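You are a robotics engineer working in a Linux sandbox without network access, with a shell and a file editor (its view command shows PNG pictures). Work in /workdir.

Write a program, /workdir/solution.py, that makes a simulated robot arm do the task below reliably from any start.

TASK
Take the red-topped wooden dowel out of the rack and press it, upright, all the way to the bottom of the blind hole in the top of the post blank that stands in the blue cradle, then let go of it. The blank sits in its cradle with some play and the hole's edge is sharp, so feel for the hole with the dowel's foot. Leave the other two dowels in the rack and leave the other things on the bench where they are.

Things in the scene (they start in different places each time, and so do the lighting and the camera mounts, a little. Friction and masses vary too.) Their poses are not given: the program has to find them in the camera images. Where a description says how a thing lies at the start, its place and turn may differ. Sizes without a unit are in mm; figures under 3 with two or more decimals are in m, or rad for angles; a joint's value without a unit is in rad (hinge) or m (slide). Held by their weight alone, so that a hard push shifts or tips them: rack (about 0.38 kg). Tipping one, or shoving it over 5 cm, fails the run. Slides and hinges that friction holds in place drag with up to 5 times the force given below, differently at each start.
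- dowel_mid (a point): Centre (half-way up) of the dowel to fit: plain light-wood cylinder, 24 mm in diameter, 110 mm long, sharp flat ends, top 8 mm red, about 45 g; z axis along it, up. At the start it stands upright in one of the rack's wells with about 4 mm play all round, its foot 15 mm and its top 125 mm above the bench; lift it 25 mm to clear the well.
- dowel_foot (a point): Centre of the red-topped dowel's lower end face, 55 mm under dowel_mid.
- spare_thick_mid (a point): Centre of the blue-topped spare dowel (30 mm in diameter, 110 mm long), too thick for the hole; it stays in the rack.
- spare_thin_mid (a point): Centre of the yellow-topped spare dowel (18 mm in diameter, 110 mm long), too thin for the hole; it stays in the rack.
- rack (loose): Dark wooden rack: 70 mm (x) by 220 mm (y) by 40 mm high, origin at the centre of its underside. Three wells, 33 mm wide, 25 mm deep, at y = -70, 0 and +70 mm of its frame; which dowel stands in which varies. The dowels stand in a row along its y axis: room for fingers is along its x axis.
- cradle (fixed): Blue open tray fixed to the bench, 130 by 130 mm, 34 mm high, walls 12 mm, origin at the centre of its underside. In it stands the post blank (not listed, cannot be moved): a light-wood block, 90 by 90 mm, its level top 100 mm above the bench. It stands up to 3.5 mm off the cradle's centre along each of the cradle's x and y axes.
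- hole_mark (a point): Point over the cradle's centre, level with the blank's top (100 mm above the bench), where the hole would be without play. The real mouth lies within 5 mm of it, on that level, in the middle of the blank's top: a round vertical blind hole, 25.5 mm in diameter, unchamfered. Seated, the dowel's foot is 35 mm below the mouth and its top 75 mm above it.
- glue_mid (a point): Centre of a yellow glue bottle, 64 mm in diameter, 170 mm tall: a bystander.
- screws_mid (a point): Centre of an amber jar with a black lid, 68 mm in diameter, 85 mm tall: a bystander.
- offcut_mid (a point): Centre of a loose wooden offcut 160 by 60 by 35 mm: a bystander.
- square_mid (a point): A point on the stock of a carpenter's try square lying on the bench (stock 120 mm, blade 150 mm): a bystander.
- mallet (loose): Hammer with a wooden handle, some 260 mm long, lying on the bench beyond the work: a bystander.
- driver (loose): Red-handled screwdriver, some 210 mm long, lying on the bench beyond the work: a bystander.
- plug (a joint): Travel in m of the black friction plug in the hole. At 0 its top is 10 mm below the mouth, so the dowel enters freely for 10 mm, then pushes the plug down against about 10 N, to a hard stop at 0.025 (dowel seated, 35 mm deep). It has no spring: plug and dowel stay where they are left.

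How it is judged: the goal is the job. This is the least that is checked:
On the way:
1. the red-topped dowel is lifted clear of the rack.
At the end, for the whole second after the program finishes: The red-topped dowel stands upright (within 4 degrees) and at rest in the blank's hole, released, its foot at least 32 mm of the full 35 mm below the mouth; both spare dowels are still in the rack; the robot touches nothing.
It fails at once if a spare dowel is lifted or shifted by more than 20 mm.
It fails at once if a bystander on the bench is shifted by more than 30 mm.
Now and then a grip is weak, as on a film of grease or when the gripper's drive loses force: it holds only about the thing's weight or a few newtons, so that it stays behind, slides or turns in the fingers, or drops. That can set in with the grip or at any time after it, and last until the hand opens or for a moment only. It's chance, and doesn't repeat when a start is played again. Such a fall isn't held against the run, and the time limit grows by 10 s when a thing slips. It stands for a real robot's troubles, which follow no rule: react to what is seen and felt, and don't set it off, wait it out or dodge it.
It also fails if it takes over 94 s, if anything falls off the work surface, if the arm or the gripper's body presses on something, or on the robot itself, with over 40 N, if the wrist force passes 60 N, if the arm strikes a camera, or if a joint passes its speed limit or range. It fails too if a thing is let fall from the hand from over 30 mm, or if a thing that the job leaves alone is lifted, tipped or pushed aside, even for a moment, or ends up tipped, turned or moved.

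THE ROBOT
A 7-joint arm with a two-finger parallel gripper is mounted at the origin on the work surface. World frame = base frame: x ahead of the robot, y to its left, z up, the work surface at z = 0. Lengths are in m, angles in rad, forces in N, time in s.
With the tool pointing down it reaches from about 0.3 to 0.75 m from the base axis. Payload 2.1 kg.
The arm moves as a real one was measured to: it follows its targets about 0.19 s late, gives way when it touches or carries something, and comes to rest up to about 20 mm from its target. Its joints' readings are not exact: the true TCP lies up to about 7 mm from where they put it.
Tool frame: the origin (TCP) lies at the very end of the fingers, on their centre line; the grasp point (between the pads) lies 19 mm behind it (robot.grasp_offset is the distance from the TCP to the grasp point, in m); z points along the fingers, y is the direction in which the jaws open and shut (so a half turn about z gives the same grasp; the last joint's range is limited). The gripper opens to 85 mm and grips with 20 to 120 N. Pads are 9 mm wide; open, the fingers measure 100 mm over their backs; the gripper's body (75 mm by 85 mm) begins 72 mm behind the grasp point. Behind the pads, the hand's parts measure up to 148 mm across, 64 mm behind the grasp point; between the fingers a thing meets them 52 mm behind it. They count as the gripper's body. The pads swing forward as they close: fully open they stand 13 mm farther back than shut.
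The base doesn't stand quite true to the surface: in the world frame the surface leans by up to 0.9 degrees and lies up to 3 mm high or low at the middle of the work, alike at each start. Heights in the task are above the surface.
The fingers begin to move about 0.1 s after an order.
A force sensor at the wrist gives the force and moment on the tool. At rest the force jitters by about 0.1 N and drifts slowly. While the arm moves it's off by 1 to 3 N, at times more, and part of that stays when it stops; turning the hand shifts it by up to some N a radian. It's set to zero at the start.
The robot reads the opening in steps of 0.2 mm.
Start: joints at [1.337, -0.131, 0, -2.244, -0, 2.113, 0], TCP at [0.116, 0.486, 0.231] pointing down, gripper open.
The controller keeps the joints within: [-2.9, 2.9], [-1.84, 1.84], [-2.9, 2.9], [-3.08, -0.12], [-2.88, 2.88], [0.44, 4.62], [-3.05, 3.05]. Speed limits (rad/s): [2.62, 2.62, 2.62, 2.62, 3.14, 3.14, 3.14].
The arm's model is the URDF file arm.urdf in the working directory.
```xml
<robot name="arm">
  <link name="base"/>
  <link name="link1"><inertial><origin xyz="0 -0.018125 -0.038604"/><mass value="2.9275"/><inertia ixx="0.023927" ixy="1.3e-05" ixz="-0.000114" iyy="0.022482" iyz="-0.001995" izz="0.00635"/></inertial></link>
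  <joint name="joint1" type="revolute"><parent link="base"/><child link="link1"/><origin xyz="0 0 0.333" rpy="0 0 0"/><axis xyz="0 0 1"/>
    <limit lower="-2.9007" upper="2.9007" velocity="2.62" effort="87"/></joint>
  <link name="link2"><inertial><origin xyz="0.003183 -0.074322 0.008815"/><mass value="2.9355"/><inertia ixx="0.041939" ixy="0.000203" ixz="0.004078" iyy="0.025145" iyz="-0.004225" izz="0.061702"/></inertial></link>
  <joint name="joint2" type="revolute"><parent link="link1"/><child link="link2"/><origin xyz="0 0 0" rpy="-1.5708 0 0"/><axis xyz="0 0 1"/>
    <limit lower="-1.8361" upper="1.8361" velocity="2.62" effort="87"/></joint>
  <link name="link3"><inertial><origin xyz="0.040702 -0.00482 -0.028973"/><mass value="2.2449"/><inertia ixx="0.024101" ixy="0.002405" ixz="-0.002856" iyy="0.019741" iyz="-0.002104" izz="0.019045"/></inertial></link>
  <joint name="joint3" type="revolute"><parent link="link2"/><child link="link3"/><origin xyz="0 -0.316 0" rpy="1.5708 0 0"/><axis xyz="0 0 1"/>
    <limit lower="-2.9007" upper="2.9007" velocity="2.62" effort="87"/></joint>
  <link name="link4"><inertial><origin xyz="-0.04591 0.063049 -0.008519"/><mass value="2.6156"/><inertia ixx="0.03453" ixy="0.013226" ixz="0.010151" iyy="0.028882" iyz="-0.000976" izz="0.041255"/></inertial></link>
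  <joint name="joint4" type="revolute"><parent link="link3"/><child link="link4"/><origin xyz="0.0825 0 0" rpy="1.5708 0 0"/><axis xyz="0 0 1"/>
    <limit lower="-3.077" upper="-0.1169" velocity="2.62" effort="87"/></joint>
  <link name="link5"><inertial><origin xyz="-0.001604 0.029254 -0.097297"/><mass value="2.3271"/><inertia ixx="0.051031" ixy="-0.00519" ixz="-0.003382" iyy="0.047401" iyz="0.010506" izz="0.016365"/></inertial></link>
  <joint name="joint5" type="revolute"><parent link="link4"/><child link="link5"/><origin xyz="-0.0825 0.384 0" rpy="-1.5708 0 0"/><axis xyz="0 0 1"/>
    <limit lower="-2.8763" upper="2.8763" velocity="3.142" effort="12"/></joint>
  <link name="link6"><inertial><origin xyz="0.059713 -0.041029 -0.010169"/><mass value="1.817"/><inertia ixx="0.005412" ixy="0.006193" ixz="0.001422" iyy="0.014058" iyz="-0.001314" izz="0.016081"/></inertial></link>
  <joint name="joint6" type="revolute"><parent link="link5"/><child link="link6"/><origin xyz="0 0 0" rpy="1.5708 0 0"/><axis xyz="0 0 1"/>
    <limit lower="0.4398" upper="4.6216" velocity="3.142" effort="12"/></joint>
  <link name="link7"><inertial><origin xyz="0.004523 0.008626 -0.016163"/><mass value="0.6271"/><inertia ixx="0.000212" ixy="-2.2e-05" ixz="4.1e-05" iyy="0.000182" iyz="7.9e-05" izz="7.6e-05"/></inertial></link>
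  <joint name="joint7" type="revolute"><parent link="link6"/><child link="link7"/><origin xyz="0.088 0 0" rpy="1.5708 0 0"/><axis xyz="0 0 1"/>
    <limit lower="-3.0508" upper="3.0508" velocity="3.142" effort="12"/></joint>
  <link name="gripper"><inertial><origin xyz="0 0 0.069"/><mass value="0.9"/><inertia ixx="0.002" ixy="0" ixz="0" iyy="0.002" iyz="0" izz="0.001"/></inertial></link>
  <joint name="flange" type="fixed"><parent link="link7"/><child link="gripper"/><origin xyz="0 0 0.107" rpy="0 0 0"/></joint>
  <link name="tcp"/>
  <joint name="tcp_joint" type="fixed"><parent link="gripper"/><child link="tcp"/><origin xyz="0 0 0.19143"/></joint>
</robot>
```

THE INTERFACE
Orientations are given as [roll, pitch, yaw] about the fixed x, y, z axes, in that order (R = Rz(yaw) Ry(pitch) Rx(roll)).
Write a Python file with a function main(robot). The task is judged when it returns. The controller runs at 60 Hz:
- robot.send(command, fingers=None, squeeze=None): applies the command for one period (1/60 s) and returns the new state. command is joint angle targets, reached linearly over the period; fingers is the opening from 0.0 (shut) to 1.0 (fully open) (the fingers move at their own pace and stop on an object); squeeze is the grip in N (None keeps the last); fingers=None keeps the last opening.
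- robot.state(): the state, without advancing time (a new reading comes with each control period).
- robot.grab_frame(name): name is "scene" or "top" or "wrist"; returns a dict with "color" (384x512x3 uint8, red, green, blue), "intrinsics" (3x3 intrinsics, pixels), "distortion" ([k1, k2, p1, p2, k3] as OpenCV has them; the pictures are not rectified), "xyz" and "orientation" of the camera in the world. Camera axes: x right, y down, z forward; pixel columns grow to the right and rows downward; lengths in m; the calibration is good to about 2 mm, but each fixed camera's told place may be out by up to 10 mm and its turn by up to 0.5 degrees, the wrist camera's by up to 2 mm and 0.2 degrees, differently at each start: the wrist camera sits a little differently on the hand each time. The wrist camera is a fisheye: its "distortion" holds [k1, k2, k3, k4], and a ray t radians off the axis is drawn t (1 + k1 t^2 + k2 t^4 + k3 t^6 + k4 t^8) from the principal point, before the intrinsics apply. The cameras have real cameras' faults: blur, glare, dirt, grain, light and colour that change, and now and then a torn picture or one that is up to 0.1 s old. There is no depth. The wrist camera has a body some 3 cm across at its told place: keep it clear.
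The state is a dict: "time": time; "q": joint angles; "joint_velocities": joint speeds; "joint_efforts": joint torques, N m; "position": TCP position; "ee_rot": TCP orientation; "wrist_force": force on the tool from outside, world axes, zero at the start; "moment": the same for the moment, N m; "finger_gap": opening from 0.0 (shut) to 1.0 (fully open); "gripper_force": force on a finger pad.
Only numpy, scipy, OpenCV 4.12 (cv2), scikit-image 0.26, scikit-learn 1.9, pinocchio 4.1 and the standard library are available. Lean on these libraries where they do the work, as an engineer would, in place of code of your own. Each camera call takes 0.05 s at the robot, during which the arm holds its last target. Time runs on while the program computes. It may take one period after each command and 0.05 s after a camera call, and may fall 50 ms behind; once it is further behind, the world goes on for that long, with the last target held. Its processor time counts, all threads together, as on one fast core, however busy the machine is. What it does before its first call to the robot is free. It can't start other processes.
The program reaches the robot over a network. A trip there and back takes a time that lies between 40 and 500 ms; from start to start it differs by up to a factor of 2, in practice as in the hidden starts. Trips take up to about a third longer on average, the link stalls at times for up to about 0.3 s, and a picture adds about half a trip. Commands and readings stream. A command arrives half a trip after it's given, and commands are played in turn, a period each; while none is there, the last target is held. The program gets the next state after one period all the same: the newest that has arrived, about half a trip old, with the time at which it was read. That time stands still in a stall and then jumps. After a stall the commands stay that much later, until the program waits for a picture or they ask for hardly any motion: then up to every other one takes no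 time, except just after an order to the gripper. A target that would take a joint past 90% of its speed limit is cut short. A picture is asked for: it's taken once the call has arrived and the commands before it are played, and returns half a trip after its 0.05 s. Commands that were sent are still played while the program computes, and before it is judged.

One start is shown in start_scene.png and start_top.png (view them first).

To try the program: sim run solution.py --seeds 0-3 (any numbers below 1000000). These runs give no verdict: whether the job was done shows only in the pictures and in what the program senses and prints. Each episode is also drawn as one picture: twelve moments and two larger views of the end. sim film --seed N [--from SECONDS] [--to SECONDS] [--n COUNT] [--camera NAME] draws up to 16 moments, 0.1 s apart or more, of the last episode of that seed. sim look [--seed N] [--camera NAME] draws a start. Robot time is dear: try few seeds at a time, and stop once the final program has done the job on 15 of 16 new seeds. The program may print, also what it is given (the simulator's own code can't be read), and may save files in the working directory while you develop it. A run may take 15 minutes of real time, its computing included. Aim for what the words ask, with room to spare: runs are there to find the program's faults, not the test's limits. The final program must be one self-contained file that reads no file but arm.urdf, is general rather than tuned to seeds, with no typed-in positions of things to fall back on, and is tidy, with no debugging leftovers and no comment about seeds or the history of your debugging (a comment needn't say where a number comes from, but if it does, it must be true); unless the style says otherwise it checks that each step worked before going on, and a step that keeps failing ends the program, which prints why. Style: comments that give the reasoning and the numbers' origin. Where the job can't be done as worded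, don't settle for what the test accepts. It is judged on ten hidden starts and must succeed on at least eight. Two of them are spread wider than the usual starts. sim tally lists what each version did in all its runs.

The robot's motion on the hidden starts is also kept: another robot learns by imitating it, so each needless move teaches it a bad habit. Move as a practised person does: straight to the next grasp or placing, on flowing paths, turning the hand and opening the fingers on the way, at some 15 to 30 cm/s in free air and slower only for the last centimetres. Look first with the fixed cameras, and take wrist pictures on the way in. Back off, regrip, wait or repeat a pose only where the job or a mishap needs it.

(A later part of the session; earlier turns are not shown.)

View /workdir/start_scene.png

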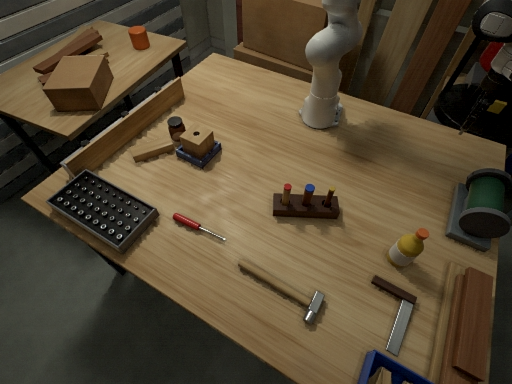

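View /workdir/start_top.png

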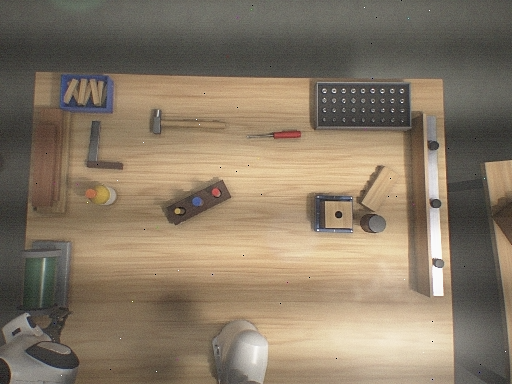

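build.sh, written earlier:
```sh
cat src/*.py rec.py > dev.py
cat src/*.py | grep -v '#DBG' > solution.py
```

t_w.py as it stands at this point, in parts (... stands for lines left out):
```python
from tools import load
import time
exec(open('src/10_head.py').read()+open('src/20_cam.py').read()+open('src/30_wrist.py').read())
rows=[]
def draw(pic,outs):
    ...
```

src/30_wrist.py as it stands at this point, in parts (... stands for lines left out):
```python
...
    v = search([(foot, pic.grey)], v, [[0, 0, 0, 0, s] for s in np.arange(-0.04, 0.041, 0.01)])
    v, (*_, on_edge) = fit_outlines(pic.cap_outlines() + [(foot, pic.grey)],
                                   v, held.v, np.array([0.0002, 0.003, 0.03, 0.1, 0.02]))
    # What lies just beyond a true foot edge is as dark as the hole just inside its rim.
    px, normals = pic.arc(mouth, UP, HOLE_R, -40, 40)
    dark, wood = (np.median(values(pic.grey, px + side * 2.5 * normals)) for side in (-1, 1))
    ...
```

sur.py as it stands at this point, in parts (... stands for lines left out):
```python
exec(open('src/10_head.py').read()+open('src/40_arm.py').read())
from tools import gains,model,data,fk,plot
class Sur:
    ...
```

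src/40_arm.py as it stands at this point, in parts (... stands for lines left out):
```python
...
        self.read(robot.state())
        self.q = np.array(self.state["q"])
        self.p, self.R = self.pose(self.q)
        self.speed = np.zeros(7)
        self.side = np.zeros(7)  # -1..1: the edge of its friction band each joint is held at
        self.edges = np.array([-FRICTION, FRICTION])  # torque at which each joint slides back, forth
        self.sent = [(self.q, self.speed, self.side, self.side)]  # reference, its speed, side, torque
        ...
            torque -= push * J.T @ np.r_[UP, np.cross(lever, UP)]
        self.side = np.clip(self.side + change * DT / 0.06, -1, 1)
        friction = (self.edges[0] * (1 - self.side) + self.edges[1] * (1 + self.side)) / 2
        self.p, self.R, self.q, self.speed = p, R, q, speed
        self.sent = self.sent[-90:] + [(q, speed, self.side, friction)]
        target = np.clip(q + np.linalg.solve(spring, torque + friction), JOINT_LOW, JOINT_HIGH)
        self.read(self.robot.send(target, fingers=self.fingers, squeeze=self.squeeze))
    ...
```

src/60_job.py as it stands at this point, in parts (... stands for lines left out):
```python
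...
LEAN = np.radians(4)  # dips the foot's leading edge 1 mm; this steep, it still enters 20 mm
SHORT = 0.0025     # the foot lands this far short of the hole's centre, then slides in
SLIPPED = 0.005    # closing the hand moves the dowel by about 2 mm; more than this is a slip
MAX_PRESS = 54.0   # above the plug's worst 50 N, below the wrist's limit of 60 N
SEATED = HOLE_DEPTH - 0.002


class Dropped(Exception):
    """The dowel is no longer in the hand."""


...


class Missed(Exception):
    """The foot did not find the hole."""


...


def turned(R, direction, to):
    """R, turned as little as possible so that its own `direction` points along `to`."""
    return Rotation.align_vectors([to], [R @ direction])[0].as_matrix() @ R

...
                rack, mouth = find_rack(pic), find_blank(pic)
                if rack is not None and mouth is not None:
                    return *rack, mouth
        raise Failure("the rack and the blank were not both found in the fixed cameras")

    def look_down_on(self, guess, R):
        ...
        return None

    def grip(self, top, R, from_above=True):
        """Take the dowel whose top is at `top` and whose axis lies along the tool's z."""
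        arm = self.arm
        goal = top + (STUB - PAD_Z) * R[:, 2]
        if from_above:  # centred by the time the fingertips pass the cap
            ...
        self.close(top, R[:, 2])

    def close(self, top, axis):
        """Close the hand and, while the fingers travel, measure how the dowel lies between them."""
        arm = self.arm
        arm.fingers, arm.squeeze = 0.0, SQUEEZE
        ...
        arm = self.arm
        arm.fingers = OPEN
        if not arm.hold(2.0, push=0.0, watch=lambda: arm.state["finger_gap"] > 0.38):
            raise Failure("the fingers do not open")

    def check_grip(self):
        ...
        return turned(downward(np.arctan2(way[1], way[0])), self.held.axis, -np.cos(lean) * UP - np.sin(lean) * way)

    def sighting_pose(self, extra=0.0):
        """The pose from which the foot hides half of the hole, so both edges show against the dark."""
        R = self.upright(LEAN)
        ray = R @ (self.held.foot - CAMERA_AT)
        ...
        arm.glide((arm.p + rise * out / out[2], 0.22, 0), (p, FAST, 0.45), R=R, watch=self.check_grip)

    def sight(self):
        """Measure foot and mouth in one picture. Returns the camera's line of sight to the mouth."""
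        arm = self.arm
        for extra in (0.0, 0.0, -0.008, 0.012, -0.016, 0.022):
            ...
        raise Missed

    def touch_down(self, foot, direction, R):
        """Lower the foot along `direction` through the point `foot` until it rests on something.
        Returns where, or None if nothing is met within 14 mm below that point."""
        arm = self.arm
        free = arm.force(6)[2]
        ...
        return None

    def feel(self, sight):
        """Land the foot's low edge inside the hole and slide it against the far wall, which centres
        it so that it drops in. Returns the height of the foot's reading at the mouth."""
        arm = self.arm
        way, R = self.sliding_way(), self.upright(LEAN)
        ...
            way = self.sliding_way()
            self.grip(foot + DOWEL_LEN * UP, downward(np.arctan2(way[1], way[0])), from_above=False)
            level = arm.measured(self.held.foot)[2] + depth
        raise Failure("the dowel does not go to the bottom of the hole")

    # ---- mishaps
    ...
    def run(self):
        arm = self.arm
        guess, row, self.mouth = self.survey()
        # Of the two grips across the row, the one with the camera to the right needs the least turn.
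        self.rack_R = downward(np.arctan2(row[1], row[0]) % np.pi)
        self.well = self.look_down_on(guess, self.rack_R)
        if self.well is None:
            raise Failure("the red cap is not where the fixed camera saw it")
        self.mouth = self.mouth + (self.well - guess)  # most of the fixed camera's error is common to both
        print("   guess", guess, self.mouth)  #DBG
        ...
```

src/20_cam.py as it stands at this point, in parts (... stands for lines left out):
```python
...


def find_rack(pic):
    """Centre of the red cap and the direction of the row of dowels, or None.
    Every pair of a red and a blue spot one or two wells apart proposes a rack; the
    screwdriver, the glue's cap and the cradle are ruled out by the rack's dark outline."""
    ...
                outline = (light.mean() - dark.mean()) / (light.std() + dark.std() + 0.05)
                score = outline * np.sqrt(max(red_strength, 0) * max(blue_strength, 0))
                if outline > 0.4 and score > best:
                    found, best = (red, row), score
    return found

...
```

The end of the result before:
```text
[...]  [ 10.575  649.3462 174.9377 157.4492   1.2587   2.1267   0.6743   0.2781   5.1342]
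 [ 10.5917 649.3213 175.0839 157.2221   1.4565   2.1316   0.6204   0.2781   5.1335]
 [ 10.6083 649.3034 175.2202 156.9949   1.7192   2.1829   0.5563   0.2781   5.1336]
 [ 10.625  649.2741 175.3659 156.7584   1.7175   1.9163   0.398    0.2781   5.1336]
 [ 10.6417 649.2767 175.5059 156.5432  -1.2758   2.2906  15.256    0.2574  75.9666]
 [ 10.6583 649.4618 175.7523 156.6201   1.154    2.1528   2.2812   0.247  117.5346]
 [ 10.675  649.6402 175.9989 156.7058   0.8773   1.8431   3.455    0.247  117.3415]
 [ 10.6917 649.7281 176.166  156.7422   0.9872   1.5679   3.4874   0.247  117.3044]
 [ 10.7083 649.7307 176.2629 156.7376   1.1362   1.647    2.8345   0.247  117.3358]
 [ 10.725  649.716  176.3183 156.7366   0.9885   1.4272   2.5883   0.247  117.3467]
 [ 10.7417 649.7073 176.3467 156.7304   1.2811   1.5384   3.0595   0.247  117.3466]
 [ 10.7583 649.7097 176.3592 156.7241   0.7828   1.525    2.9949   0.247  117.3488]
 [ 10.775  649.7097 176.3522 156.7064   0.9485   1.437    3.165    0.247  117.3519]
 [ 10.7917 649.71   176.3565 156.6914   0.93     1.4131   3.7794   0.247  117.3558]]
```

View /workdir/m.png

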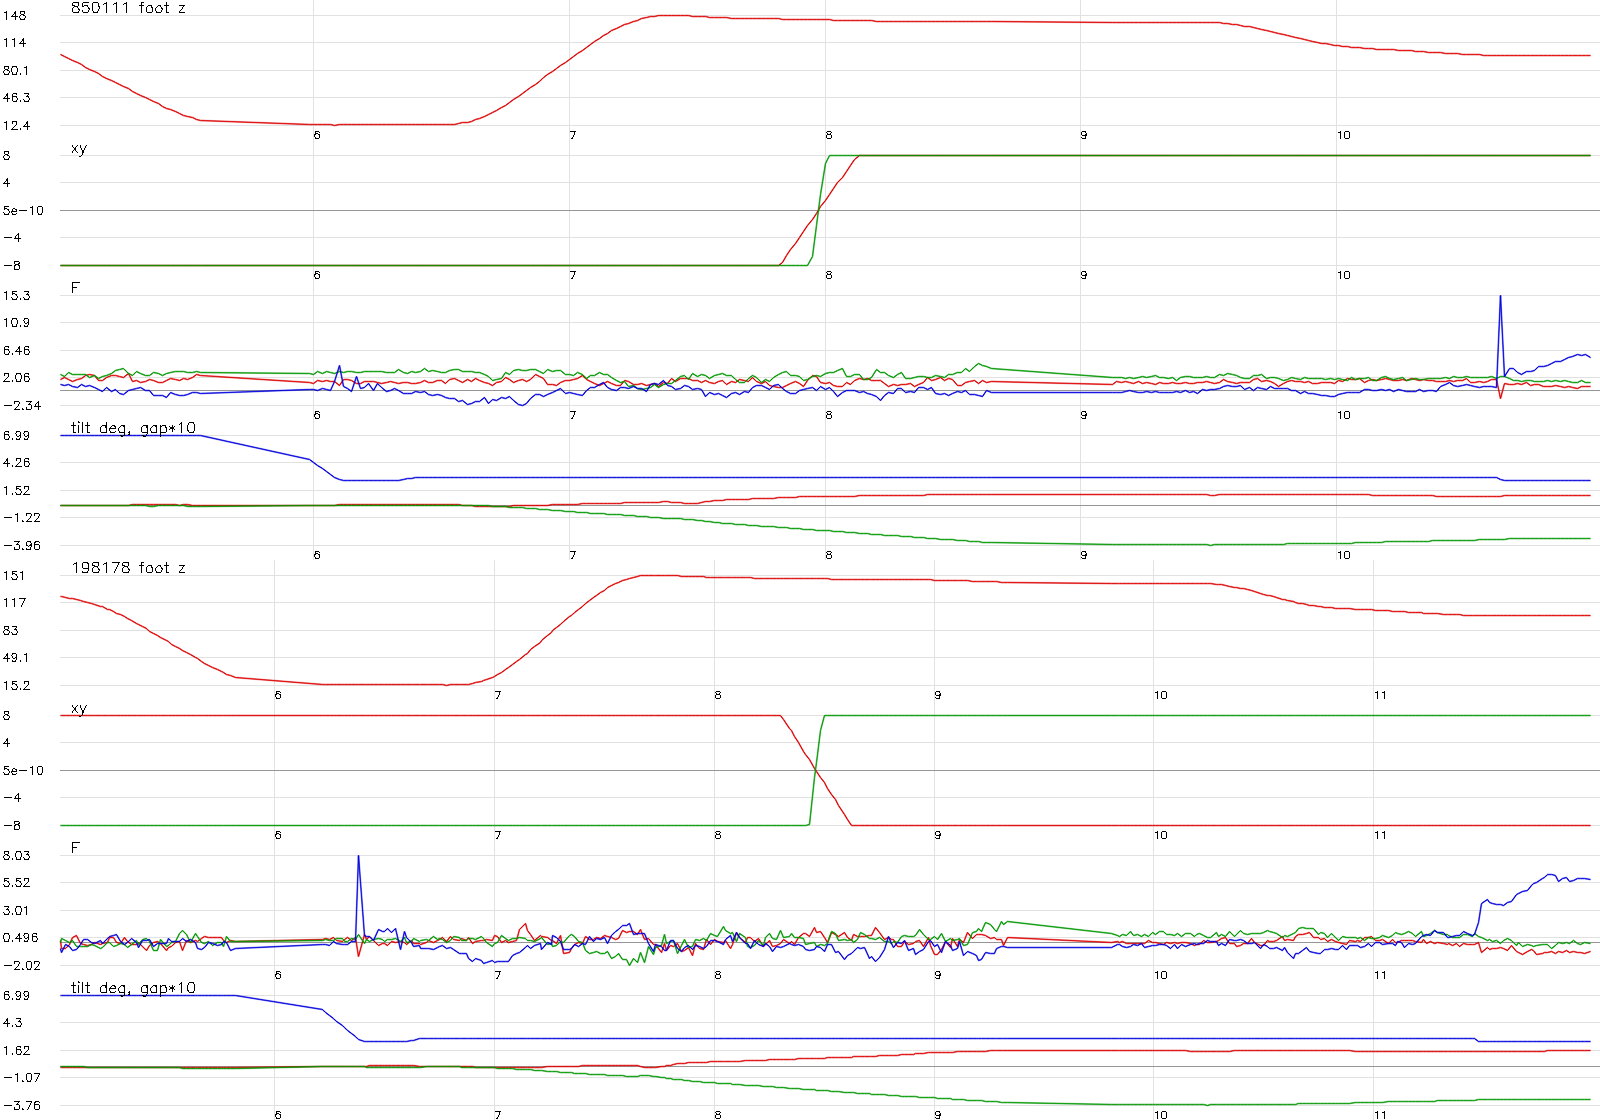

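```bash
cd /workdir; python3 - <<'E'
s=open('src/30_wrist.py').read()
a=s.index('    # What lies just beyond a true'); 
s=s[:a]+'''    # The hole's far edge can pass for the foot, so the foot must cover a good part of the hole,
    # and what lies just beyond its edge must be as dark as the hole is just inside its rim.
    px, normals = pic.arc(mouth, UP, HOLE_R, -42, 42)
    dark, wood = (np.median(values(pic.grey, px + side * 2.5 * normals)) for side in (-1, 1))
    px, normals = foot(v)
    on_dark = np.sum((values(pic.grey, px + 2.5 * normals) < 0.7 * dark + 0.3 * wood)
                     & (fall(pic.grey, px, normals) > 0.08 * (wood - dark)))
    ray = pic.world(Held(v).foot) - pic.origin
    crescent = np.linalg.norm(pic.origin + ray * (mouth - pic.origin)[2] / ray[2] - mouth)
    print("   foot", on_edge, on_dark, round(crescent * 1e3, 1), (v * 1e3).round(1))  #DBG
    return Held(v) if min(on_edge, on_dark) >= 8 and 0.003 < crescent < 0.019 else None


def red_blobs(pic):
    """For each red patch, the ray to it and the angle its longer side spans."""
    r, g, b = np.moveaxis(cv2.GaussianBlur(pic.rgb.astype(np.float32), (0, 0), 1.0), -1, 0)
    # Green stays near blue in the cap; in wood and in the glue's orange cap it does not.
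    mask = (pic.red > 0.17 * r + 6) & (r > 1.2 * b) & (g - b < 0.35 * (r - g))
    contours, _ = cv2.findContours(mask.astype(np.uint8), cv2.RETR_EXTERNAL, cv2.CHAIN_APPROX_NONE)
    blobs = []
    for contour in contours:
        if cv2.contourArea(contour) >= 15:
            centre, sides, _ = cv2.minAreaRect(contour)
            x, y = cv2.fisheye.undistortPoints(np.array([[centre]], float), pic.K, pic.dist)[0, 0]
            blobs.append((pic.R @ unit(np.array([x, y, 1.0])), (max(sides) + 1) / pic.K[0, 0]))
    return blobs


def shaft_score(pic, caps, axes):
    """For each guess (centre of the red part, direction to the foot), how well a wooden shaft
    shows there: wood-coloured, and unlike what lies on either side of it all along."""
    along = np.linspace(0.012, DOWEL_LEN - 0.012, 10)[None, :, None]
    line = caps[:, None] + along * axes[:, None]
    side = np.cross(axes[:, None], line - pic.origin)
    side /= np.linalg.norm(side, axis=-1, keepdims=True) + 1e-9
    offsets = np.array([-0.0145, -0.009, 0.0, 0.009, 0.0145])[:, None]
    points = line[:, :, None] + offsets * side[:, :, None]
    bright, red, blue = (c.reshape(points.shape[:3]) for c in log_colour(pic.sample(points.reshape(len(axes), -1, 3))))
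    colour = np.stack([bright, 3 * red, 3 * blue], -1)  # hue differs less than brightness but counts for more
    left, right = (np.minimum(np.linalg.norm(colour[:, :, i] - colour[:, :, j], axis=-1), 0.5) for i, j in ((0, 1), (4, 3)))
    wooden = (blue[:, :, 1:4].max(-1) < -0.12) & (red[:, :, 1:4].min(-1) > 0.03) & (red[:, :, 1:4].max(-1) < 0.6)
    return np.mean(wooden * np.sqrt(left * right), 1)


def find_loose_dowel(first, second):
    """Top and top-to-foot axis of the dowel however it lies, from two pictures taken some
    centimetres apart, or None."""
    azimuth, dip = np.meshgrid(np.radians(np.arange(0, 360, 5)), np.radians(np.arange(-40, 91, 10)))
    best, found = 0.2, None
    for ray1, span1 in red_blobs(first):
        for ray2, span2 in red_blobs(second):
            reach = np.linalg.lstsq(np.c_[ray1, -ray2], second.origin - first.origin, rcond=None)[0]
            ends = first.origin + reach[0] * ray1, second.origin + reach[1] * ray2
            cap = (ends[0] + ends[1]) / 2 + 0.006 * unit(ray1 + ray2)  # from its surface to its middle
            # The screwdriver's handle is red too, but four times as long.
            if (np.linalg.norm(ends[0] - ends[1]) > 0.006 or not -0.01 < cap[2] < 0.225
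                    or not all(0.012 < size < 0.036 for size in reach * [span1, span2])):
                continue
            if cap[2] < 0.03:  # as low as this it can only be lying on the bench
                cap = cap + unit(ray1 + ray2) * (DOWEL_R - cap[2]) / unit(ray1 + ray2)[2]

            def best_of(caps, azimuth, dip):
                axes = np.c_[np.cos(dip) * np.cos(azimuth), np.cos(dip) * np.sin(azimuth), -np.sin(dip)]
                foot_z = caps[:, 2] + (DOWEL_LEN - CAP_LEN / 2) * axes[:, 2]
                score = (shaft_score(first, caps, axes) + shaft_score(second, caps, axes)) * (foot_z > -0.008)
                k = np.argmax(score * (1 + 0.15 * (abs(dip) < 0.01)))  # flat is the likeliest way to lie
                return score[k], caps[k], azimuth[k], dip[k], axes[k]

            _, _, a, d, _ = best_of(np.tile(cap, (dip.size, 1)), azimuth.ravel(), dip.ravel())
            shift, da, dd = (g.ravel() for g in np.meshgrid(np.arange(-0.004, 0.0041, 0.001), np.radians(np.arange(-6, 7, 1.5)),
                                                            np.radians([-6, -3, 0, 3, 6]) * (d != 0)))
            score, cap, _, _, axis = best_of(cap + shift[:, None] * [-np.sin(a), np.cos(a), 0.0], a + da, d + dd)
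            print("   loose", round(score, 2), cap.round(3), axis.round(2), (reach * [span1, span2]).round(3))  #DBG
            if score > best:
                best, found = score, (cap - CAP_LEN / 2 * axis, axis)
    return found


'''
open('src/30_wrist.py','w').write(s)

s=open('src/40_arm.py').read()
a=s.index('    def solve'); b=s.index('    def learn')
s=s[:a]+'''    def solve(self, p, R, q=None):
        """Joint angles for a pose next to that of q. With the hand about upright six joints are
        enough and joint 3 stays put; tilted, the wrist nears a singularity and needs its help."""
        q = (self.q if q is None else q).copy()
        share = np.ones(7)
        share[2] = np.clip((R[2, 2] + 0.98) / 0.1, 0, 1)  # from 11 to 28 degrees of tilt
        for _ in range(2):
            p_now, R_now = self.pose(q)
            J = self.jacobian(q, self.tcp) * share
            error = np.r_[p - p_now, pin.log3(R @ R_now.T)]
            q += share * (J.T @ np.linalg.solve(J @ J.T + 1e-6 * np.eye(6), error))
        return np.clip(q, JOINT_LOW + 0.05, JOINT_HIGH - 0.05)

    def rehearse(self, q, poses):
        """Joint travel along straight moves from q through poses (p, R), and the joints at the
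        end. The travel is infinite if a pose is out of reach or a joint would have to rush."""
        travel = 0.0
        for p, R in poses:
            p_from, R_from = self.pose(q)
            turn = pin.log3(R @ R_from.T)
            for share in np.arange(1, 16) / 15:
                goal = p_from + share * (p - p_from)
                last, q = q, self.solve(goal, pin.exp3(share * turn) @ R_from, q)
                stride = abs(q - last).max()
                at_limit = min((q - JOINT_LOW).min(), (JOINT_HIGH - q).min()) < 0.12
                if at_limit or stride > 0.3 or np.linalg.norm(self.pose(q)[0] - goal) > 0.002:
                    return np.inf, q
                travel += stride
        return travel, q

'''+s[b:]
s=s.replace("        self.p, self.R, self.q, self.speed = p, R, q, speed\n","        self.velocity = (p - self.p) / DT\n        self.p, self.R, self.q, self.speed = p, R, q, speed\n")
s=s.replace("        self.speed = np.zeros(7)\n","        self.speed, self.velocity = np.zeros(7), np.zeros(3)\n")
s=s.replace('''    def hold(''','''    def brake(self):
        """Bring a move that was broken off to a smooth stop."""
        velocity = self.velocity
        if np.linalg.norm(velocity) > 0.03:
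            for share in np.linspace(1, 0, 13)[1:]:
                self.step(self.p + share * velocity * DT, self.R)

    def hold(''')
open('src/40_arm.py','w').write(s)
E
cat > src/60_job.py <<'E'
# ---------------------------------------------------------------- the job

FAST, NEAR = 0.28, 0.15  # m/s, in free air and close to things
# The top stands this far behind the grasp point: 20 mm short of the palm, and with the
# dowel seated the fingertips are still 24 mm above the blank.
STUB = 0.032
PALM = 0.052
SQUEEZE = 120.0     # the plug may take five times its nominal 10 N, all of it through the pads
OPEN = 0.7          # 60 mm: 18 mm of room on either side of the dowel
EMPTY = 0.15        # the squeezed dowel reads 0.25
CARRY_FOOT = 0.150  # 25 mm above the spare dowels
LOOK_TCP = 0.200    # 30 mm above the glue bottle, the tallest thing near the work
SIGHT_HEIGHT = 0.040
LEAN = np.radians(4)  # dips the foot's leading edge 1 mm; this steep, it still enters 20 mm
SHORT = 0.0025      # the foot lands this far short of the hole's centre, then slides in
SLIPPED = 0.005     # pictures of a firm grip agree to 2 mm
MAX_PRESS = 53.0    # above the plug's worst 50 N, below the wrist's limit of 60 N
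SEATED = HOLE_DEPTH - 0.002
HELD_SIGMA = np.array([0.0002, 0.005, 0.03, 0.002, 0.002])  # between pictures it mostly slides along its axis


class Dropped(Exception):
    """The dowel is no longer in the hand."""


class Slipped(Exception):
    """The grip has failed, outside the hole, but the dowel is still in the hand."""


class Missed(Exception):
    """The foot did not find the hole."""


def downward(direction):
    """The hand pointing down, with its x axis (away from the camera) along a level direction."""
    return rpy_matrix([np.pi, 0.0, np.arctan2(direction[1], direction[0])])


def turned(R, direction, to):
    """R, turned as little as possible so that its own `direction` points along `to`."""
    return Rotation.align_vectors([to], [R @ direction])[0].as_matrix() @ R


def tangent(point):
    """The direction in which joint 1 carries a point."""
    return unit(np.cross(UP, point))


class Job:
    def __init__(self, robot):
        self.arm = Arm(robot)
        self.well = self.rack_centre = self.row = None
        self.mouth = None       # the best estimate so far of the hole's mouth
        self.held = None        # the dowel in the tool frame, as last seen
        self.as_gripped = None  # the same when the hand closed
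        self.free = 0.0         # the vertical force read while the dowel touches nothing
        self.drag = None        # the force at which the plug slides, once felt

    # ---- finding and gripping

    def survey(self):
        """Find the rack and the blank, to a centimetre or two."""
        for _ in range(3):
            for name in ("top", "scene"):  # the oblique camera stands in if the top view is spoilt
                pic = self.arm.picture(name)
                rack, mouth = find_rack(pic), find_blank(pic)
                if rack is not None and mouth is not None:
                    (self.well, self.rack_centre, self.row), self.mouth = rack, mouth
                    return
        raise Failure("the rack and the blank were not both found in the fixed cameras")

    def across_row(self):
        """Of the two grips across the row, the one with the camera to the right needs the least turn."""
        return downward(self.row * np.sign(self.row[1]))

    def look_down_on(self, guess, R):
        """Measure the cap on the way in, from where the camera is right above it, so that doubt
        about its height does not shift its place. Returns it, or None."""
        arm = self.arm
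        spot = np.r_[(guess - R @ CAMERA_AT)[:2], max(LOOK_TCP, guess[2] + 0.04)]
        arm.fingers = OPEN
        if arm.p[2] < spot[2] - 0.01:
            arm.glide((np.r_[arm.p[:2], spot[2]], NEAR, 0), (spot, FAST, 0.3), R=R)
        else:
            arm.glide((spot, FAST, 0), R=R)
        for _ in range(2):
            cap = find_cap(arm.picture("wrist"), guess)
            if cap is not None:
                return cap
        return None

    def grip(self, top, R, from_above=True):
        """Take the dowel whose top is at `top` and whose axis lies along the tool's z.
        Returns where the top was seen to be."""
        goal = top + (STUB - PAD_Z) * R[:, 2]
        if from_above:  # centred by the time the pads are level with the cap
            self.arm.glide((top - 0.03 * R[:, 2], NEAR, 0), (goal, NEAR, 0.55), R=R)
        else:
            self.arm.glide((goal, 0.08, 0), R=R)
        return self.close(top, R[:, 2])

    def close(self, top, axis, measure=True):
        """Close the hand and, while the fingers travel, measure how the dowel lies between them."""
        arm = self.arm
        arm.fingers, arm.squeeze = 0.0, SQUEEZE
        arm.hold(DT)
        pic = arm.picture("wrist")
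        at, axis = pic.tool_R.T @ (top - pic.tool_p), pic.tool_R.T @ axis
        stub = (PAD_Z - at[2]) / axis[2]
        seen = Held([*(at + stub * axis)[:2], stub, *axis[:2] / axis[2]])
        if measure:
            seen = find_held_cap(pic, seen, np.array([0.0005, 0.005, 0.005, 0.002, 0.002])) or seen
        self.held = self.as_gripped = Held(seen.v * [1, 0, 1, 1, 0])  # the pads centre it and square it up

        def shut():
            gaps = [state["finger_gap"] for state in arm.readings[-3:]]
            return gaps[-1] < 0.35 and np.ptp(gaps) < 0.01

        if not (shut() or arm.hold(1.5, push=0.0, watch=shut)):
            raise Dropped
        print("   closed", arm.state["time"], round(arm.state["finger_gap"], 3), round(arm.state["gripper_force"]), pic.world(seen.top).round(4), top.round(4))  #DBG
        self.check_grip()
        return pic.world(seen.top)

    def let_go(self):
        arm = self.arm
        arm.fingers = OPEN
        if not arm.hold(2.0, push=0.0, watch=lambda: arm.state["finger_gap"] > 0.38):
            raise Failure("the fingers do not open")

    def check_grip(self):
        if self.arm.state["finger_gap"] < EMPTY:
            raise Dropped

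    def weak(self):
        """Whether the pads have lost most of their force."""
        return all(state["gripper_force"] < SQUEEZE / 4 for state in self.arm.readings[-3:])

    def tcp_for(self, foot, R):
        return foot - R @ self.held.foot

    # ---- finding the hole

    def upright(self, lean=0.0):
        """The hand's orientation at the blank. The foot is to slide along the circle about the base,
        which takes joint 1 alone and leaves the joints that lower the hand free to sink. The
        dowel's top leans that way and the camera trails behind."""
        way = tangent(self.mouth)
        return turned(downward(way), self.held.axis, -np.cos(lean) * UP - np.sin(lean) * way)

    def sighting_pose(self, extra=0.0):
        """The pose from which the foot hides half of the hole, so both edges show against the dark."""
        R = self.upright(LEAN)
        ray = R @ (self.held.foot - CAMERA_AT)
        foot = self.mouth + (0.011 + extra) * tangent(self.mouth) + ray * SIGHT_HEIGHT / ray[2]
        return self.tcp_for(foot, R), R

    def carry(self):
        """Draw the dowel out along its axis and take it to the blank in one sweep. If the grip is
        felt to fail while it is still over its place, put it back and grip again."""
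        arm = self.arm
        for _ in range(3):
            p, R = self.sighting_pose()
            start, R_start = arm.p, arm.R
            foot, out = start + R_start @ self.held.foot, -R_start @ self.held.axis
            rise = max(CARRY_FOOT - foot[2], 0.02)

            def failing():
                self.check_grip()
                return self.weak() and np.linalg.norm(np.cross(arm.p - start, out)) < 0.001

            # With this overlap the foot is above the spare dowels before it has gone 25 mm sideways.
            if not arm.glide((start + rise * out / out[2], 0.22, 0), (p, FAST, 0.45), R=R, watch=failing):
                return
            print("the grip has gone weak; putting the dowel back to take a new one")
            arm.brake()
            arm.glide((start, NEAR, 0), R=R_start, watch=self.check_grip)
            self.let_go()
            self.close(start + R_start @ self.held.top, -out)
        raise Failure("the grip keeps failing")

    def sight(self):
        """Measure foot and mouth in one picture. Returns the camera's line of sight to the mouth."""
        arm = self.arm
        # Further tries come only if the crescent between foot and rim does not show: first from the
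        # corrected place, then to either side in case the dowel has turned in the fingers.
        for extra in (0.0, 0.0, -0.009, 0.010, -0.018, 0.020):
            p, R = self.sighting_pose(extra)
            if np.linalg.norm(p - arm.p) > 0.001:
                arm.glide((p, 0.1, 0), R=R, watch=self.check_grip)
            pic = arm.picture("wrist")
            self.check_grip()
            held, mouth = find_held_cap(pic, self.held, HELD_SIGMA), find_mouth(pic, self.mouth)
            if mouth is not None:
                self.mouth = mouth
            whole = None if held is None or mouth is None else find_held_foot(pic, held, mouth)
            self.held = whole or held or self.held
            if self.weak() or abs(self.held.stub - self.as_gripped.stub) > SLIPPED:
                raise Slipped
            if whole is not None:
                return unit(mouth - pic.origin)
        raise Failure("the dowel's foot and the hole cannot be made out in the wrist camera")

    def touch_down(self, foot, direction, R, beyond):
        """Lower the foot along `direction` through the point `foot` until it rests on something.
        Returns where, or None if nothing is met within `beyond` below that point."""
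        arm = self.arm
        self.free = arm.force(3)[2]
        slope = direction / -direction[2]
        # Slow enough that the reference runs only 6 mm (3 N) on before the touch is reported.
        speed = min(0.02, 0.006 / (arm.delay * DT))
        lately = []

        def resting():
            self.check_grip()
            height = arm.measured(self.held.foot)[2] - foot[2]
            if height > 0.012:  # the sensor's offset shifts as the arm moves, so keep it fresh
                lately.append(arm.force(1)[2])
                self.free = np.median(lately[-20:])
                return False
            return arm.force()[2] - self.free > 1.3 and arm.sink_rate(0.05) < 0.3 * speed

        if (arm.glide((self.tcp_for(foot - 0.007 * slope, R), 0.08, 0),
                      (self.tcp_for(foot + (beyond + 0.003) * slope, R), speed, 0.35), R=R, watch=resting)
                or arm.hold(arm.delay * DT + 0.1, watch=resting)):
            return arm.measured(self.held.foot)
        return None

    def feel(self, sight):
        """Land the foot's low edge inside the hole and slide it against the far wall, which centres
        it so that it drops in. Returns the height of the foot's reading at the mouth."""
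        arm = self.arm
        way, R = tangent(self.mouth), self.upright(LEAN)
        # One camera cannot tell distance well, but coming down its line of sight makes up for that.
        touch = self.touch_down(self.mouth - SHORT * way, sight, R, PLUG_DEPTH + 0.005)
        print("   touch", arm.state["time"], touch, self.mouth, None if touch is None else ((touch - self.mouth) * 1e3).round(1))  #DBG
        if touch is None:
            raise Missed

        def sunk():
            return touch[2] - arm.measured(self.held.foot)[2] > 0.003

        def over():  # in, or slid right across
            self.check_grip()
            return sunk() or (arm.measured(self.held.foot) - touch) @ way > 0.008

        # The foot yields about 3 mm per newton sideways, so 14 mm of reference is a light push.
        goal = self.tcp_for(touch + 0.014 * way - 0.006 * UP, R)
        if not (arm.glide((goal, 0.025, 0), R=R, push=0.0, watch=over)
                or arm.hold(arm.delay * DT + 0.1, push=0.0, watch=over)):
            if touch[2] < self.mouth[2] - 0.6 * PLUG_DEPTH:  # it went straight in and stands on the plug
                return touch[2] + PLUG_DEPTH
            side = 0.008 * np.cross(UP, way)  # caught on the rim to one side: feel to both
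            arm.glide((goal + side, 0.025, 0), (goal - side, 0.025, 0), (goal, 0.025, 0), push=1.0, watch=over)
        print("   slid", arm.state["time"], ((arm.measured(self.held.foot) - touch) * 1e3).round(1), way.round(2))  #DBG
        if not sunk():
            raise Missed
        return touch[2]

    # ---- pressing it home

    def press(self, level):
        """Right the dowel and press with rising force until it meets a stop or slips. `level` is the
        foot's reading at the mouth. Returns the hand's depth and whether a stop was felt."""
        arm = self.arm
        centre = arm.measured(self.held.foot)
        start, R_from = arm.p + arm.R @ self.held.foot, arm.R
        turn = pin.log3(self.upright() @ R_from.T)
        z, push, stalled, sliding = start[2], 0.0, 0.0, []
        limit = MAX_PRESS - 8  # leaves room for the knock at the bottom and for the model's error
        under_way = max(level - centre[2], PLUG_DEPTH) + 0.004
        for tick in range(1, round(15 / DT)):
            self.check_grip()
            foot_z = arm.measured(self.held.foot)[2]
            depth, force = level - foot_z, arm.force()[2] - self.free
            stalled = stalled + DT if arm.sink_rate(0.1) < 0.002 else 0.0
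            if depth > under_way and not stalled:
                sliding.append(force)
            drag = np.median(sliding) if len(sliding) > 3 else self.drag
            # A stop holds clearly more than the plug drags with; if that is unknown, all we may give.
            stop = (stalled > 0.05 and drag is not None and force > drag + 6) or (stalled > 1.0 and force > MAX_PRESS - 1)
            # Running on past the bottom, or without the plug's drag, means the fingers are sliding.
            slip = self.weak() or depth > HOLE_DEPTH + 0.006 or (depth > under_way and force < 3)
            if stop or slip:
                break
            # The reference follows the hand down, so the push alone sets the force. What it follows
            # is taken off the push, as by the arm's own 0.55 N/mm: 20 N/s then makes an even 36 mm/s.
            follow = np.clip(z - foot_z, 0.0, 0.05 * DT)
            z -= follow
            if push >= limit and arm.sink_rate(0.1) < 0.008 and force < MAX_PRESS - 0.5:
                limit += min(8.0, 1.5 / (arm.delay * DT)) * DT  # the last newtons on the sensor's word only
            push = np.clip(push + 20 * DT - 550 * follow, 0.0, limit)
            share = progress(tick * DT, 0.5)
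            R = pin.exp3(turn * share) @ R_from
            arm.step(self.tcp_for(np.r_[(start + share * (centre - start))[:2], z], R), R, push)
        print("   pressed", arm.state["time"], round(depth * 1e3, 1), round(force, 1), round(push, 1), drag, stop, slip)  #DBG
        if drag is not None and drag > 7:  # less than that was a slipping grip, not the plug
            self.drag = drag
        # Take the load off where the hand now is, so that it does not spring when it lets go.
        p_from, p_to = arm.p, arm.state["position"]
        for share in np.arange(1, 11) / 10:
            arm.step(p_from + share * (p_to - p_from), arm.R, push * (1 - share))
        return depth, stop and not slip

    def seat(self, level):
        """Press the dowel to the bottom and let go; if the grip slips on the way, take a new one."""
        arm = self.arm
        doubt = None
        for _ in range(4):
            travel, stop = self.press(level)
            if stop and travel > SEATED:  # the fingers start 0.1 s after the order, so after the picture
                arm.fingers = OPEN
                arm.hold(DT, push=0.0)
            pic = arm.picture("wrist")
            before, self.held = self.held, find_held_cap(pic, self.held, HELD_SIGMA) or self.held
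            slip = self.held.stub - before.stub
            # What slid before the foot was first felt is not lost depth, but cannot be told from the rest.
            doubt = max(slip, 0.0) if doubt is None else doubt
            home = stop and travel - slip + doubt > SEATED and self.held.stub < PALM - 0.004
            foot = pic.world(self.held.foot)
            depth = level - foot[2]
            print("   depth", round(depth * 1e3, 1), round(slip * 1e3, 1), home)  #DBG
            if not home and depth < 0.005 and arm.fingers == 0.0:  # it is not safely in the hole
                raise Slipped if slip > SLIPPED or self.weak() else Missed
            self.let_go()
            if home:
                return
            print(f"the dowel is only about {1000 * depth:.0f} mm in; taking a new grip")
            self.grip(foot + DOWEL_LEN * UP, downward(tangent(self.mouth)), from_above=False)
            level = arm.measured(self.held.foot)[2] + depth
        raise Failure("the dowel does not go to the bottom of the hole")

    # ---- mishaps

    def resting_place(self):
        """A spot on the blank's top, midway between the rim and the edge."""
        return self.mouth - (HOLE_R + BLANK_HALF) / 2 * tangent(self.mouth)

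    def stand_on_blank(self, R):
        """Stand the held dowel on the blank and let go. Returns where its top is."""
        arm = self.arm
        spot = self.resting_place()
        height = (arm.p + arm.R @ self.held.foot)[2] - spot[2]
        legs = [(arm.p + (0.02 - height) * UP, 0.08, 0)] if height < 0.015 else []
        arm.glide(*legs, (self.tcp_for(spot + 0.02 * UP, R), NEAR, 0.1), R=R, watch=self.check_grip)
        # A grip too weak to pass on the touch just slides, and the dowel stands all the same.
        foot = self.touch_down(spot, -UP, R, 0.008)
        self.let_go()
        return np.r_[(spot if foot is None else foot)[:2], spot[2] + DOWEL_LEN]

    def find_dropped(self):
        """Look for the dowel in pairs of wrist pictures, first where it fell, then around there."""
        arm = self.arm
        fell = arm.p
        for shift in ((0, 0), (-0.15, 0), (0, 0.25), (0.12, 0), (0, -0.25)):
            centre = np.r_[fell[:2] + shift, 0.0]
            centre *= np.clip(np.linalg.norm(centre), 0.36, 0.66) / np.linalg.norm(centre)
            R, pics = downward(tangent(centre)), []
            for side in (-0.05, 0.05):  # 0.28 m up, the camera takes in some 0.4 by 0.7 m of bench
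                spot = centre + side * R[:, 1] + 0.28 * UP
                arm.glide((np.r_[arm.p[:2], max(arm.p[2], 0.24)], NEAR, 0), (spot, FAST, 0.3), R=R)
                pics.append(arm.picture("wrist"))
            found = find_loose_dowel(*pics)
            if found is not None:
                return found
        raise Failure("the dowel was dropped and cannot be found")

    def room(self, p, R):
        """The least gap between the half-open hand at a pose and the rack, its dowels or the blank."""
        balls = np.array([(0, y, z, r) for side in (-1, 1) for y, z, r in (
            (side * 0.026, -0.018, 0.006), (side * 0.034, -0.045, 0.012), (side * 0.05, -0.08, 0.022))]
            + [(0, 0, -0.125, 0.055), (0, 0, -0.2, 0.06), (*CAMERA_AT, 0.025)])
        points = p + balls[:, :3] @ R.T
        along, across = (abs((points - self.rack_centre) @ d) for d in (self.row, np.cross(UP, self.row)))
        from_mouth = np.linalg.norm((points - self.mouth)[:, :2], axis=1)
        # Each obstacle as a distance beside it and its height; the cradle and blank are taken as round.
        obstacles = ((np.maximum(along - RACK_SIZE[1] / 2, across - RACK_SIZE[0] / 2), RACK_TOP),
                     (np.maximum(along - WELL_PITCH - 0.018, across - 0.018), RACKED_TOP),
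                     (from_mouth - 0.078, CRADLE_TOP), (from_mouth - 0.055, BLANK_TOP))
        return min((np.maximum(beside, points[:, 2] - height) - balls[:, 3]).min() for beside, height in obstacles)

    def plan_righting(self, top, axis):
        """How to pick up a fallen dowel and stand it on the blank: the TCP and hand orientation at the
        grip and the orientation at the blank. The quarter turn is shared between the two ends by
        tilting the hand towards the foot for the grip."""
        arm = self.arm
        jaw = unit(np.cross(UP, axis))
        grips = []
        for slant in np.radians([45, 60, 72]):  # between fingers and dowel
            z = np.cos(slant) * axis + np.sin(slant) * np.cross(axis, jaw) * -1
            for y in (jaw, -jaw):
                for station in (0.03, 0.045, 0.06):
                    # Half-open fingertips end 9 mm short of the TCP, so they stay clear of the bench.
                    p, R = top + station * axis + 0.008 * z, np.c_[np.cross(y, z), y, z]
                    grips.append((min(self.room(p - back * z, R) for back in (0, 0.03, 0.06)), slant, station, p, R))
        grips.sort(key=lambda grip: (-min(grip[0], 0.012), grip[1], grip[2]))
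        for room, _, _, p, R in grips:
            if room < -0.004:
                break
            foot = R.T @ (top + DOWEL_LEN * axis - p)
            above = np.r_[(p - 0.06 * R[:, 2])[:2], 0.24]
            travel, q = arm.rehearse(arm.q, [(above, R), (p, R), (above, R)])
            if travel == np.inf:
                continue
            stands = [rpy_matrix([0, 0, yaw]) @ turned(R, R.T @ axis, -UP) for yaw in np.radians(np.arange(-135, 136, 45))]
            costs = [arm.rehearse(q, [(self.resting_place() + 0.05 * UP - S @ foot, S), (self.resting_place() - S @ foot, S),
                                      (self.resting_place() + 0.17 * UP, downward(tangent(self.mouth)))])[0] for S in stands]
            print("   righting", round(room, 3), travel, np.round(costs, 1))  #DBG
            if min(costs) < np.inf:
                return p, R, stands[int(np.argmin(costs))]
        raise Failure("the dowel has fallen where the hand cannot get at it")

    def right(self, top, axis):
        """Pick up the fallen dowel and stand it on the blank. Returns where its top then is."""
        arm = self.arm
        p, R, R_stand = self.plan_righting(top, axis)
        near = p - 0.06 * R[:, 2]
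        arm.fingers = 0.55
        arm.glide((np.r_[near[:2], 0.24], FAST, 0), R=R)
        arm.hold(arm.delay * DT)  # turning the hand shifts the force sensor's zero
        free = arm.force()
        if arm.glide((near, NEAR, 0), (p, 0.05, 0.3), watch=lambda: np.linalg.norm(arm.force() - free) > 7):
            arm.glide((near, 0.08, 0), (np.r_[near[:2], 0.24], NEAR, 0.2))
            raise Dropped  # something is in the way: look again
        self.close(top, axis, measure=False)
        arm.glide((near, NEAR, 0), (np.r_[near[:2], 0.24], 0.22, 0.3), watch=self.check_grip)
        arm.glide((self.tcp_for(self.resting_place() + 0.05 * UP, R_stand), FAST, 0), R=R_stand, watch=self.check_grip)
        top = self.stand_on_blank(R_stand)
        back = arm.p - 0.05 * arm.R[:, 2]
        arm.glide((back, NEAR, 0), (np.r_[back[:2], top[2] + 0.06], NEAR, 0.3))
        return top

    def fetch(self):
        """Get hold of the dowel again after it was left behind or dropped."""
        arm = self.arm
        arm.brake()
        arm.fingers = OPEN
        if np.linalg.norm((arm.p - self.well)[:2]) < 0.06:  # most likely it still stands in its well
            cap = self.look_down_on(self.well, self.across_row())
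            if cap is not None and np.linalg.norm(cap - self.well) < 0.008:
                self.grip(cap, self.across_row())
                return
        top, axis = self.find_dropped()
        if axis[2] > -0.85:  # more than 30 degrees from upright
            top, axis = self.right(top, axis), -UP
        racked = np.linalg.norm((top - self.well)[:2]) < 0.05
        R = self.across_row() if racked else downward(tangent(top))
        cap = self.look_down_on(top, R)
        if cap is None:
            raise Dropped
        self.grip(cap, turned(R, UP, axis))

    # ---- the whole

    def run(self):
        arm = self.arm
        self.survey()
        cap = self.look_down_on(self.well, self.across_row())
        if cap is None:
            raise Failure("the red cap is not where the fixed camera saw it")
        error = cap - self.well  # most of the fixed camera's error is common to all it saw
        self.well, self.rack_centre, self.mouth = cap, self.rack_centre + error, self.mouth + error

        mishap = None
        for _ in range(7):
            try:
                if mishap is None:
                    top = self.grip(self.well, self.across_row())
                    self.mouth[2] = BLANK_TOP + 0.5 * (top[2] - RACKED_TOP - 0.002 + 0.006 * (self.mouth - top)[1])
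                elif mishap is Dropped:
                    print("the dowel is not in the hand; fetching it")
                    self.fetch()
                elif mishap is Slipped:  # a weak grip may last until the hand opens
                    print("the grip has slipped; standing the dowel on the blank to take a new one")
                    self.grip(self.stand_on_blank(self.upright()), downward(tangent(self.mouth)), from_above=False)
                if mishap is Missed:
                    print("the foot missed the hole; looking again")
                    arm.glide((arm.p + 0.02 * UP, 0.08, 0), (self.sighting_pose()[0], 0.1, 0.2), R=self.upright(LEAN))
                else:
                    self.carry()
                self.seat(self.feel(self.sight()))
                break
            except (Dropped, Slipped, Missed) as trouble:
                mishap = type(trouble)
        else:
            raise Failure(f"too many mishaps, the last being: {mishap.__doc__}")
        arm.glide((arm.p + 0.08 * UP, NEAR, 0))  # the fingertips end 29 mm above the cap
        print("done: the dowel is seated and released")


def main(robot):
    try:
        Job(robot).run()
    except Failure as why:
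        print("stopped:", why)
E
python3 - <<'E'
s=open('/workdir/src/20_cam.py').read()
s=s.replace("found, best = (red, row), score","found, best = (red, centre, row), score").replace("Centre of the red cap and the direction of the row of dowels, or None.","The red cap, the middle of the row of dowels and the row's direction, or None.")
open('/workdir/src/20_cam.py','w').write(s)
E
python3 -c "
import numpy as np
UP=np.array([0,0,1.]);axis=np.array([1.,0,0]);jaw=np.cross(UP,axis);print(np.cross(axis,jaw))"
sh build.sh; sim run dev.py --seeds 5-10 | grep -v 'picture:'
```

```text
[0. 0. 1.]
seed 5: ran (14.77 s, 0.2 s of it while the program computed)
  peaks (forces smoothed over 0.04 s; joint_speed as a share of its limit): {'wrist_N': 25.38, 'joint_speed': 0.23}
  printed:
       cap 0.9 60 [0.5632 0.096  0.0128]
       heldcap [21, 17] [ 1.7 -2.3 38.   1.8 -0.8]
       closed 5.45 0.242 117 [0.563  0.0969 0.1291] [0.5632 0.096  0.125 ]
       heldcap [15, 18] [ 2.  -0.4 36.   0.7  0.1]
       mouth 65.6 28 [ 0.5373 -0.1737  0.1003]
       foot 17 16 11.6 [ 2.  -0.4 36.   0.7  0.1]
       touch 9.3417 [ 0.53689331 -0.17582438  0.09972918] [ 0.53732329 -0.17372021  0.10025814] [-0.4 -2.1 -0.5]
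       slid 9.7083 [-0.   1.3 -3.3] [ 0.31  0.95 -0.  ]
       pressed 11.6917 35.4 21.2 23.7 12.709678106818345 True False
       heldcap [16, 18] [ 2.1 -0.4 35.7 -0.1  0.1]
       depth 35.4 -0.2 True
    done: the dowel is seated and released
    data/run_1799219283323942051.pkl
seed 6: ran (14.67 s, 0.26 s of it while the program computed)
  peaks (forces smoothed over 0.04 s; joint_speed as a share of its limit): {'wrist_N': 25.43, 'joint_speed': 0.25}
  printed:
       cap 0.93 60 [0.5041 0.0482 0.0126]
       heldcap [18, 16] [ 4.9 -0.5 36.9 -1.2 -0.4]
       closed 5.1917 0.244 117 [0.5036 0.0507 0.1277] [0.5041 0.0482 0.125 ]
       heldcap [6, 12] [ 5.  -0.9 35.  -2.   0.3]
       mouth 81.9 23 [ 0.4798 -0.1828  0.0996]
       foot 15 14 7.9 [  5.1  -1.   34.4 -13.6   3.9]
       touch 8.975 [ 0.47891599 -0.18512477  0.0980613 ] [ 0.47976192 -0.18283139  0.09963048] [-0.8 -2.3 -1.6]
       slid 9.675 [ 1.1  3.4 -3.1] [ 0.36  0.93 -0.  ]
       pressed 11.625 35.2 21.3 22.9 12.666751774736227 True False
       heldcap [15, 15] [  5.1  -1.1  34.6 -13.3   3.9]
       depth 34.7 0.2 True
    done: the dowel is seated and released
    data/run_1799219282046952508.pkl
seed 7: ran (16.01 s, 0.35 s of it while the program computed)
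  peaks (forces smoothed over 0.04 s; joint_speed as a share of its limit): {'wrist_N': 26.82, 'joint_speed': 0.3}
  printed:
       cap 0.92 60 [ 0.561  -0.242   0.0128]
       heldcap [20, 18] [ 1.5  2.5 34.3  0.5  1. ]
       closed 6.0417 0.247 117 [ 0.5619 -0.2414  0.1267] [ 0.561 -0.242  0.125]
       heldcap [16, 18] [ 1.8  0.7 33.  -0.9  0.1]
       mouth 92.6 30 [0.6674 0.1355 0.101 ]
       foot 11 15 11.3 [ 1.8  0.7 33.  -0.9  0.1]
       touch 10.0417 [0.66815274 0.13197596 0.10405745] [0.66743726 0.13546073 0.10097734] [ 0.7 -3.5  3.1]
       slid 10.7917 [-0.4  3.7 -3.1] [-0.2   0.98  0.  ]
       pressed 12.7917 35.5 18.2 23.7 11.069047221022887 True False
       heldcap [18, 19] [ 2.   0.6 32.8 -1.6  0.2]
       depth 35.5 -0.2 True
    done: the dowel is seated and released
    data/run_1799219285247788629.pkl
seed 8: ran (17.24 s, 0.28 s of it while the program computed)
  peaks (forces smoothed over 0.04 s; joint_speed as a share of its limit): {'wrist_N': 23.5, 'joint_speed': 0.34}
  printed:
       cap 0.93 60 [ 0.6148 -0.2788  0.0126]
       heldcap [20, 9] [ 2.   2.2 31.5  1.   0.9]
       closed 6.3667 0.247 117 [ 0.6161 -0.2767  0.1249] [ 0.6148 -0.2788  0.125 ]
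       heldcap [18, 12] [ 2.4  0.4 29.3 -0.5  0. ]
       mouth 116.0 31 [0.4201 0.2784 0.1006]
       foot 18 16 9.2 [  2.6   0.2  28.5 -16.8   2.8]
       touch 11.3833 [0.42257158 0.2748845  0.10125966] [0.4200702  0.27838699 0.10062428] [ 2.5 -3.5  0.6]
       slid 12.2833 [-2.8  4.7 -3.2] [-0.55  0.83  0.  ]
       pressed 14.1667 35.2 18.0 21.6 9.49055038362496 True False
       heldcap [19, 12] [  2.7   0.3  28.3 -17.2   2.8]
       depth 35.2 -0.2 True
    done: the dowel is seated and released
    data/run_1799219285148174800.pkl
seed 9: ran (15.13 s, 0.23 s of it while the program computed)
  peaks (forces smoothed over 0.04 s; joint_speed as a share of its limit): {'wrist_N': 25.49, 'joint_speed': 0.34}
  printed:
       cap 0.92 60 [0.6414 0.1992 0.0127]
       heldcap [19, 13] [ 5.1  1.2 40.8 -1.2 -0.2]
       closed 5.1417 0.239 117 [0.6416 0.2015 0.1312] [0.6414 0.1992 0.125 ]
       heldcap [15, 15] [ 5.6 -1.3 37.5 -3.5  0.3]
       mouth 77.7 29 [ 0.4845 -0.0941  0.1012]
       foot 18 15 6.0 [  5.7  -1.2  36.8 -18.1   6.2]
       touch 9.1917 [ 0.48471673 -0.0967352   0.09882766] [ 0.48448358 -0.09406957  0.1012233 ] [ 0.2 -2.7 -2.4]
       slid 10.075 [ 0.1  4.6 -3. ] [ 0.19  0.98 -0.  ]
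       pressed 12.0417 35.2 20.9 23.2 12.090211434789786 True False
       heldcap [16, 17] [  5.8  -1.2  36.7 -18.4   6.2]
       depth 35.1 -0.1 True
    done: the dowel is seated and released
    data/run_1799219313719285492.pkl
seed 10: ran (16.95 s, 0.25 s of it while the program computed)
  peaks (forces smoothed over 0.04 s; joint_speed as a share of its limit): {'wrist_N': 26.47, 'joint_speed': 0.35}
  printed:
       cap 0.93 60 [ 0.609  -0.1656  0.0125]
       heldcap [17, 16] [ 1.9  2.1 36.5  1.1  0.8]
       closed 6.2417 0.247 117 [ 0.6099 -0.1647  0.1266] [ 0.609  -0.1656  0.125 ]
       heldcap [15, 11] [ 2.4  1.2 33.8 -1.3  0.2]
       mouth 101.2 27 [0.5815 0.2097 0.1009]
       foot 17 16 9.2 [ 2.9  1.1 33.1 -4.5  0.7]
       touch 10.675 [0.5829328  0.20595866 0.10135414] [0.58147675 0.20965491 0.10092505] [ 1.5 -3.7  0.4]
       slid 11.5917 [-2.1  5.  -3. ] [-0.34  0.94  0.  ]
       pressed 13.6083 35.4 19.9 24.1 12.348287817754072 True False
       heldcap [17, 17] [ 3.2  1.  32.6 -6.1  0.9]
       depth 35.6 -0.5 True
    done: the dowel is seated and released
    data/run_1799219317610010781.pkl
6 run
```

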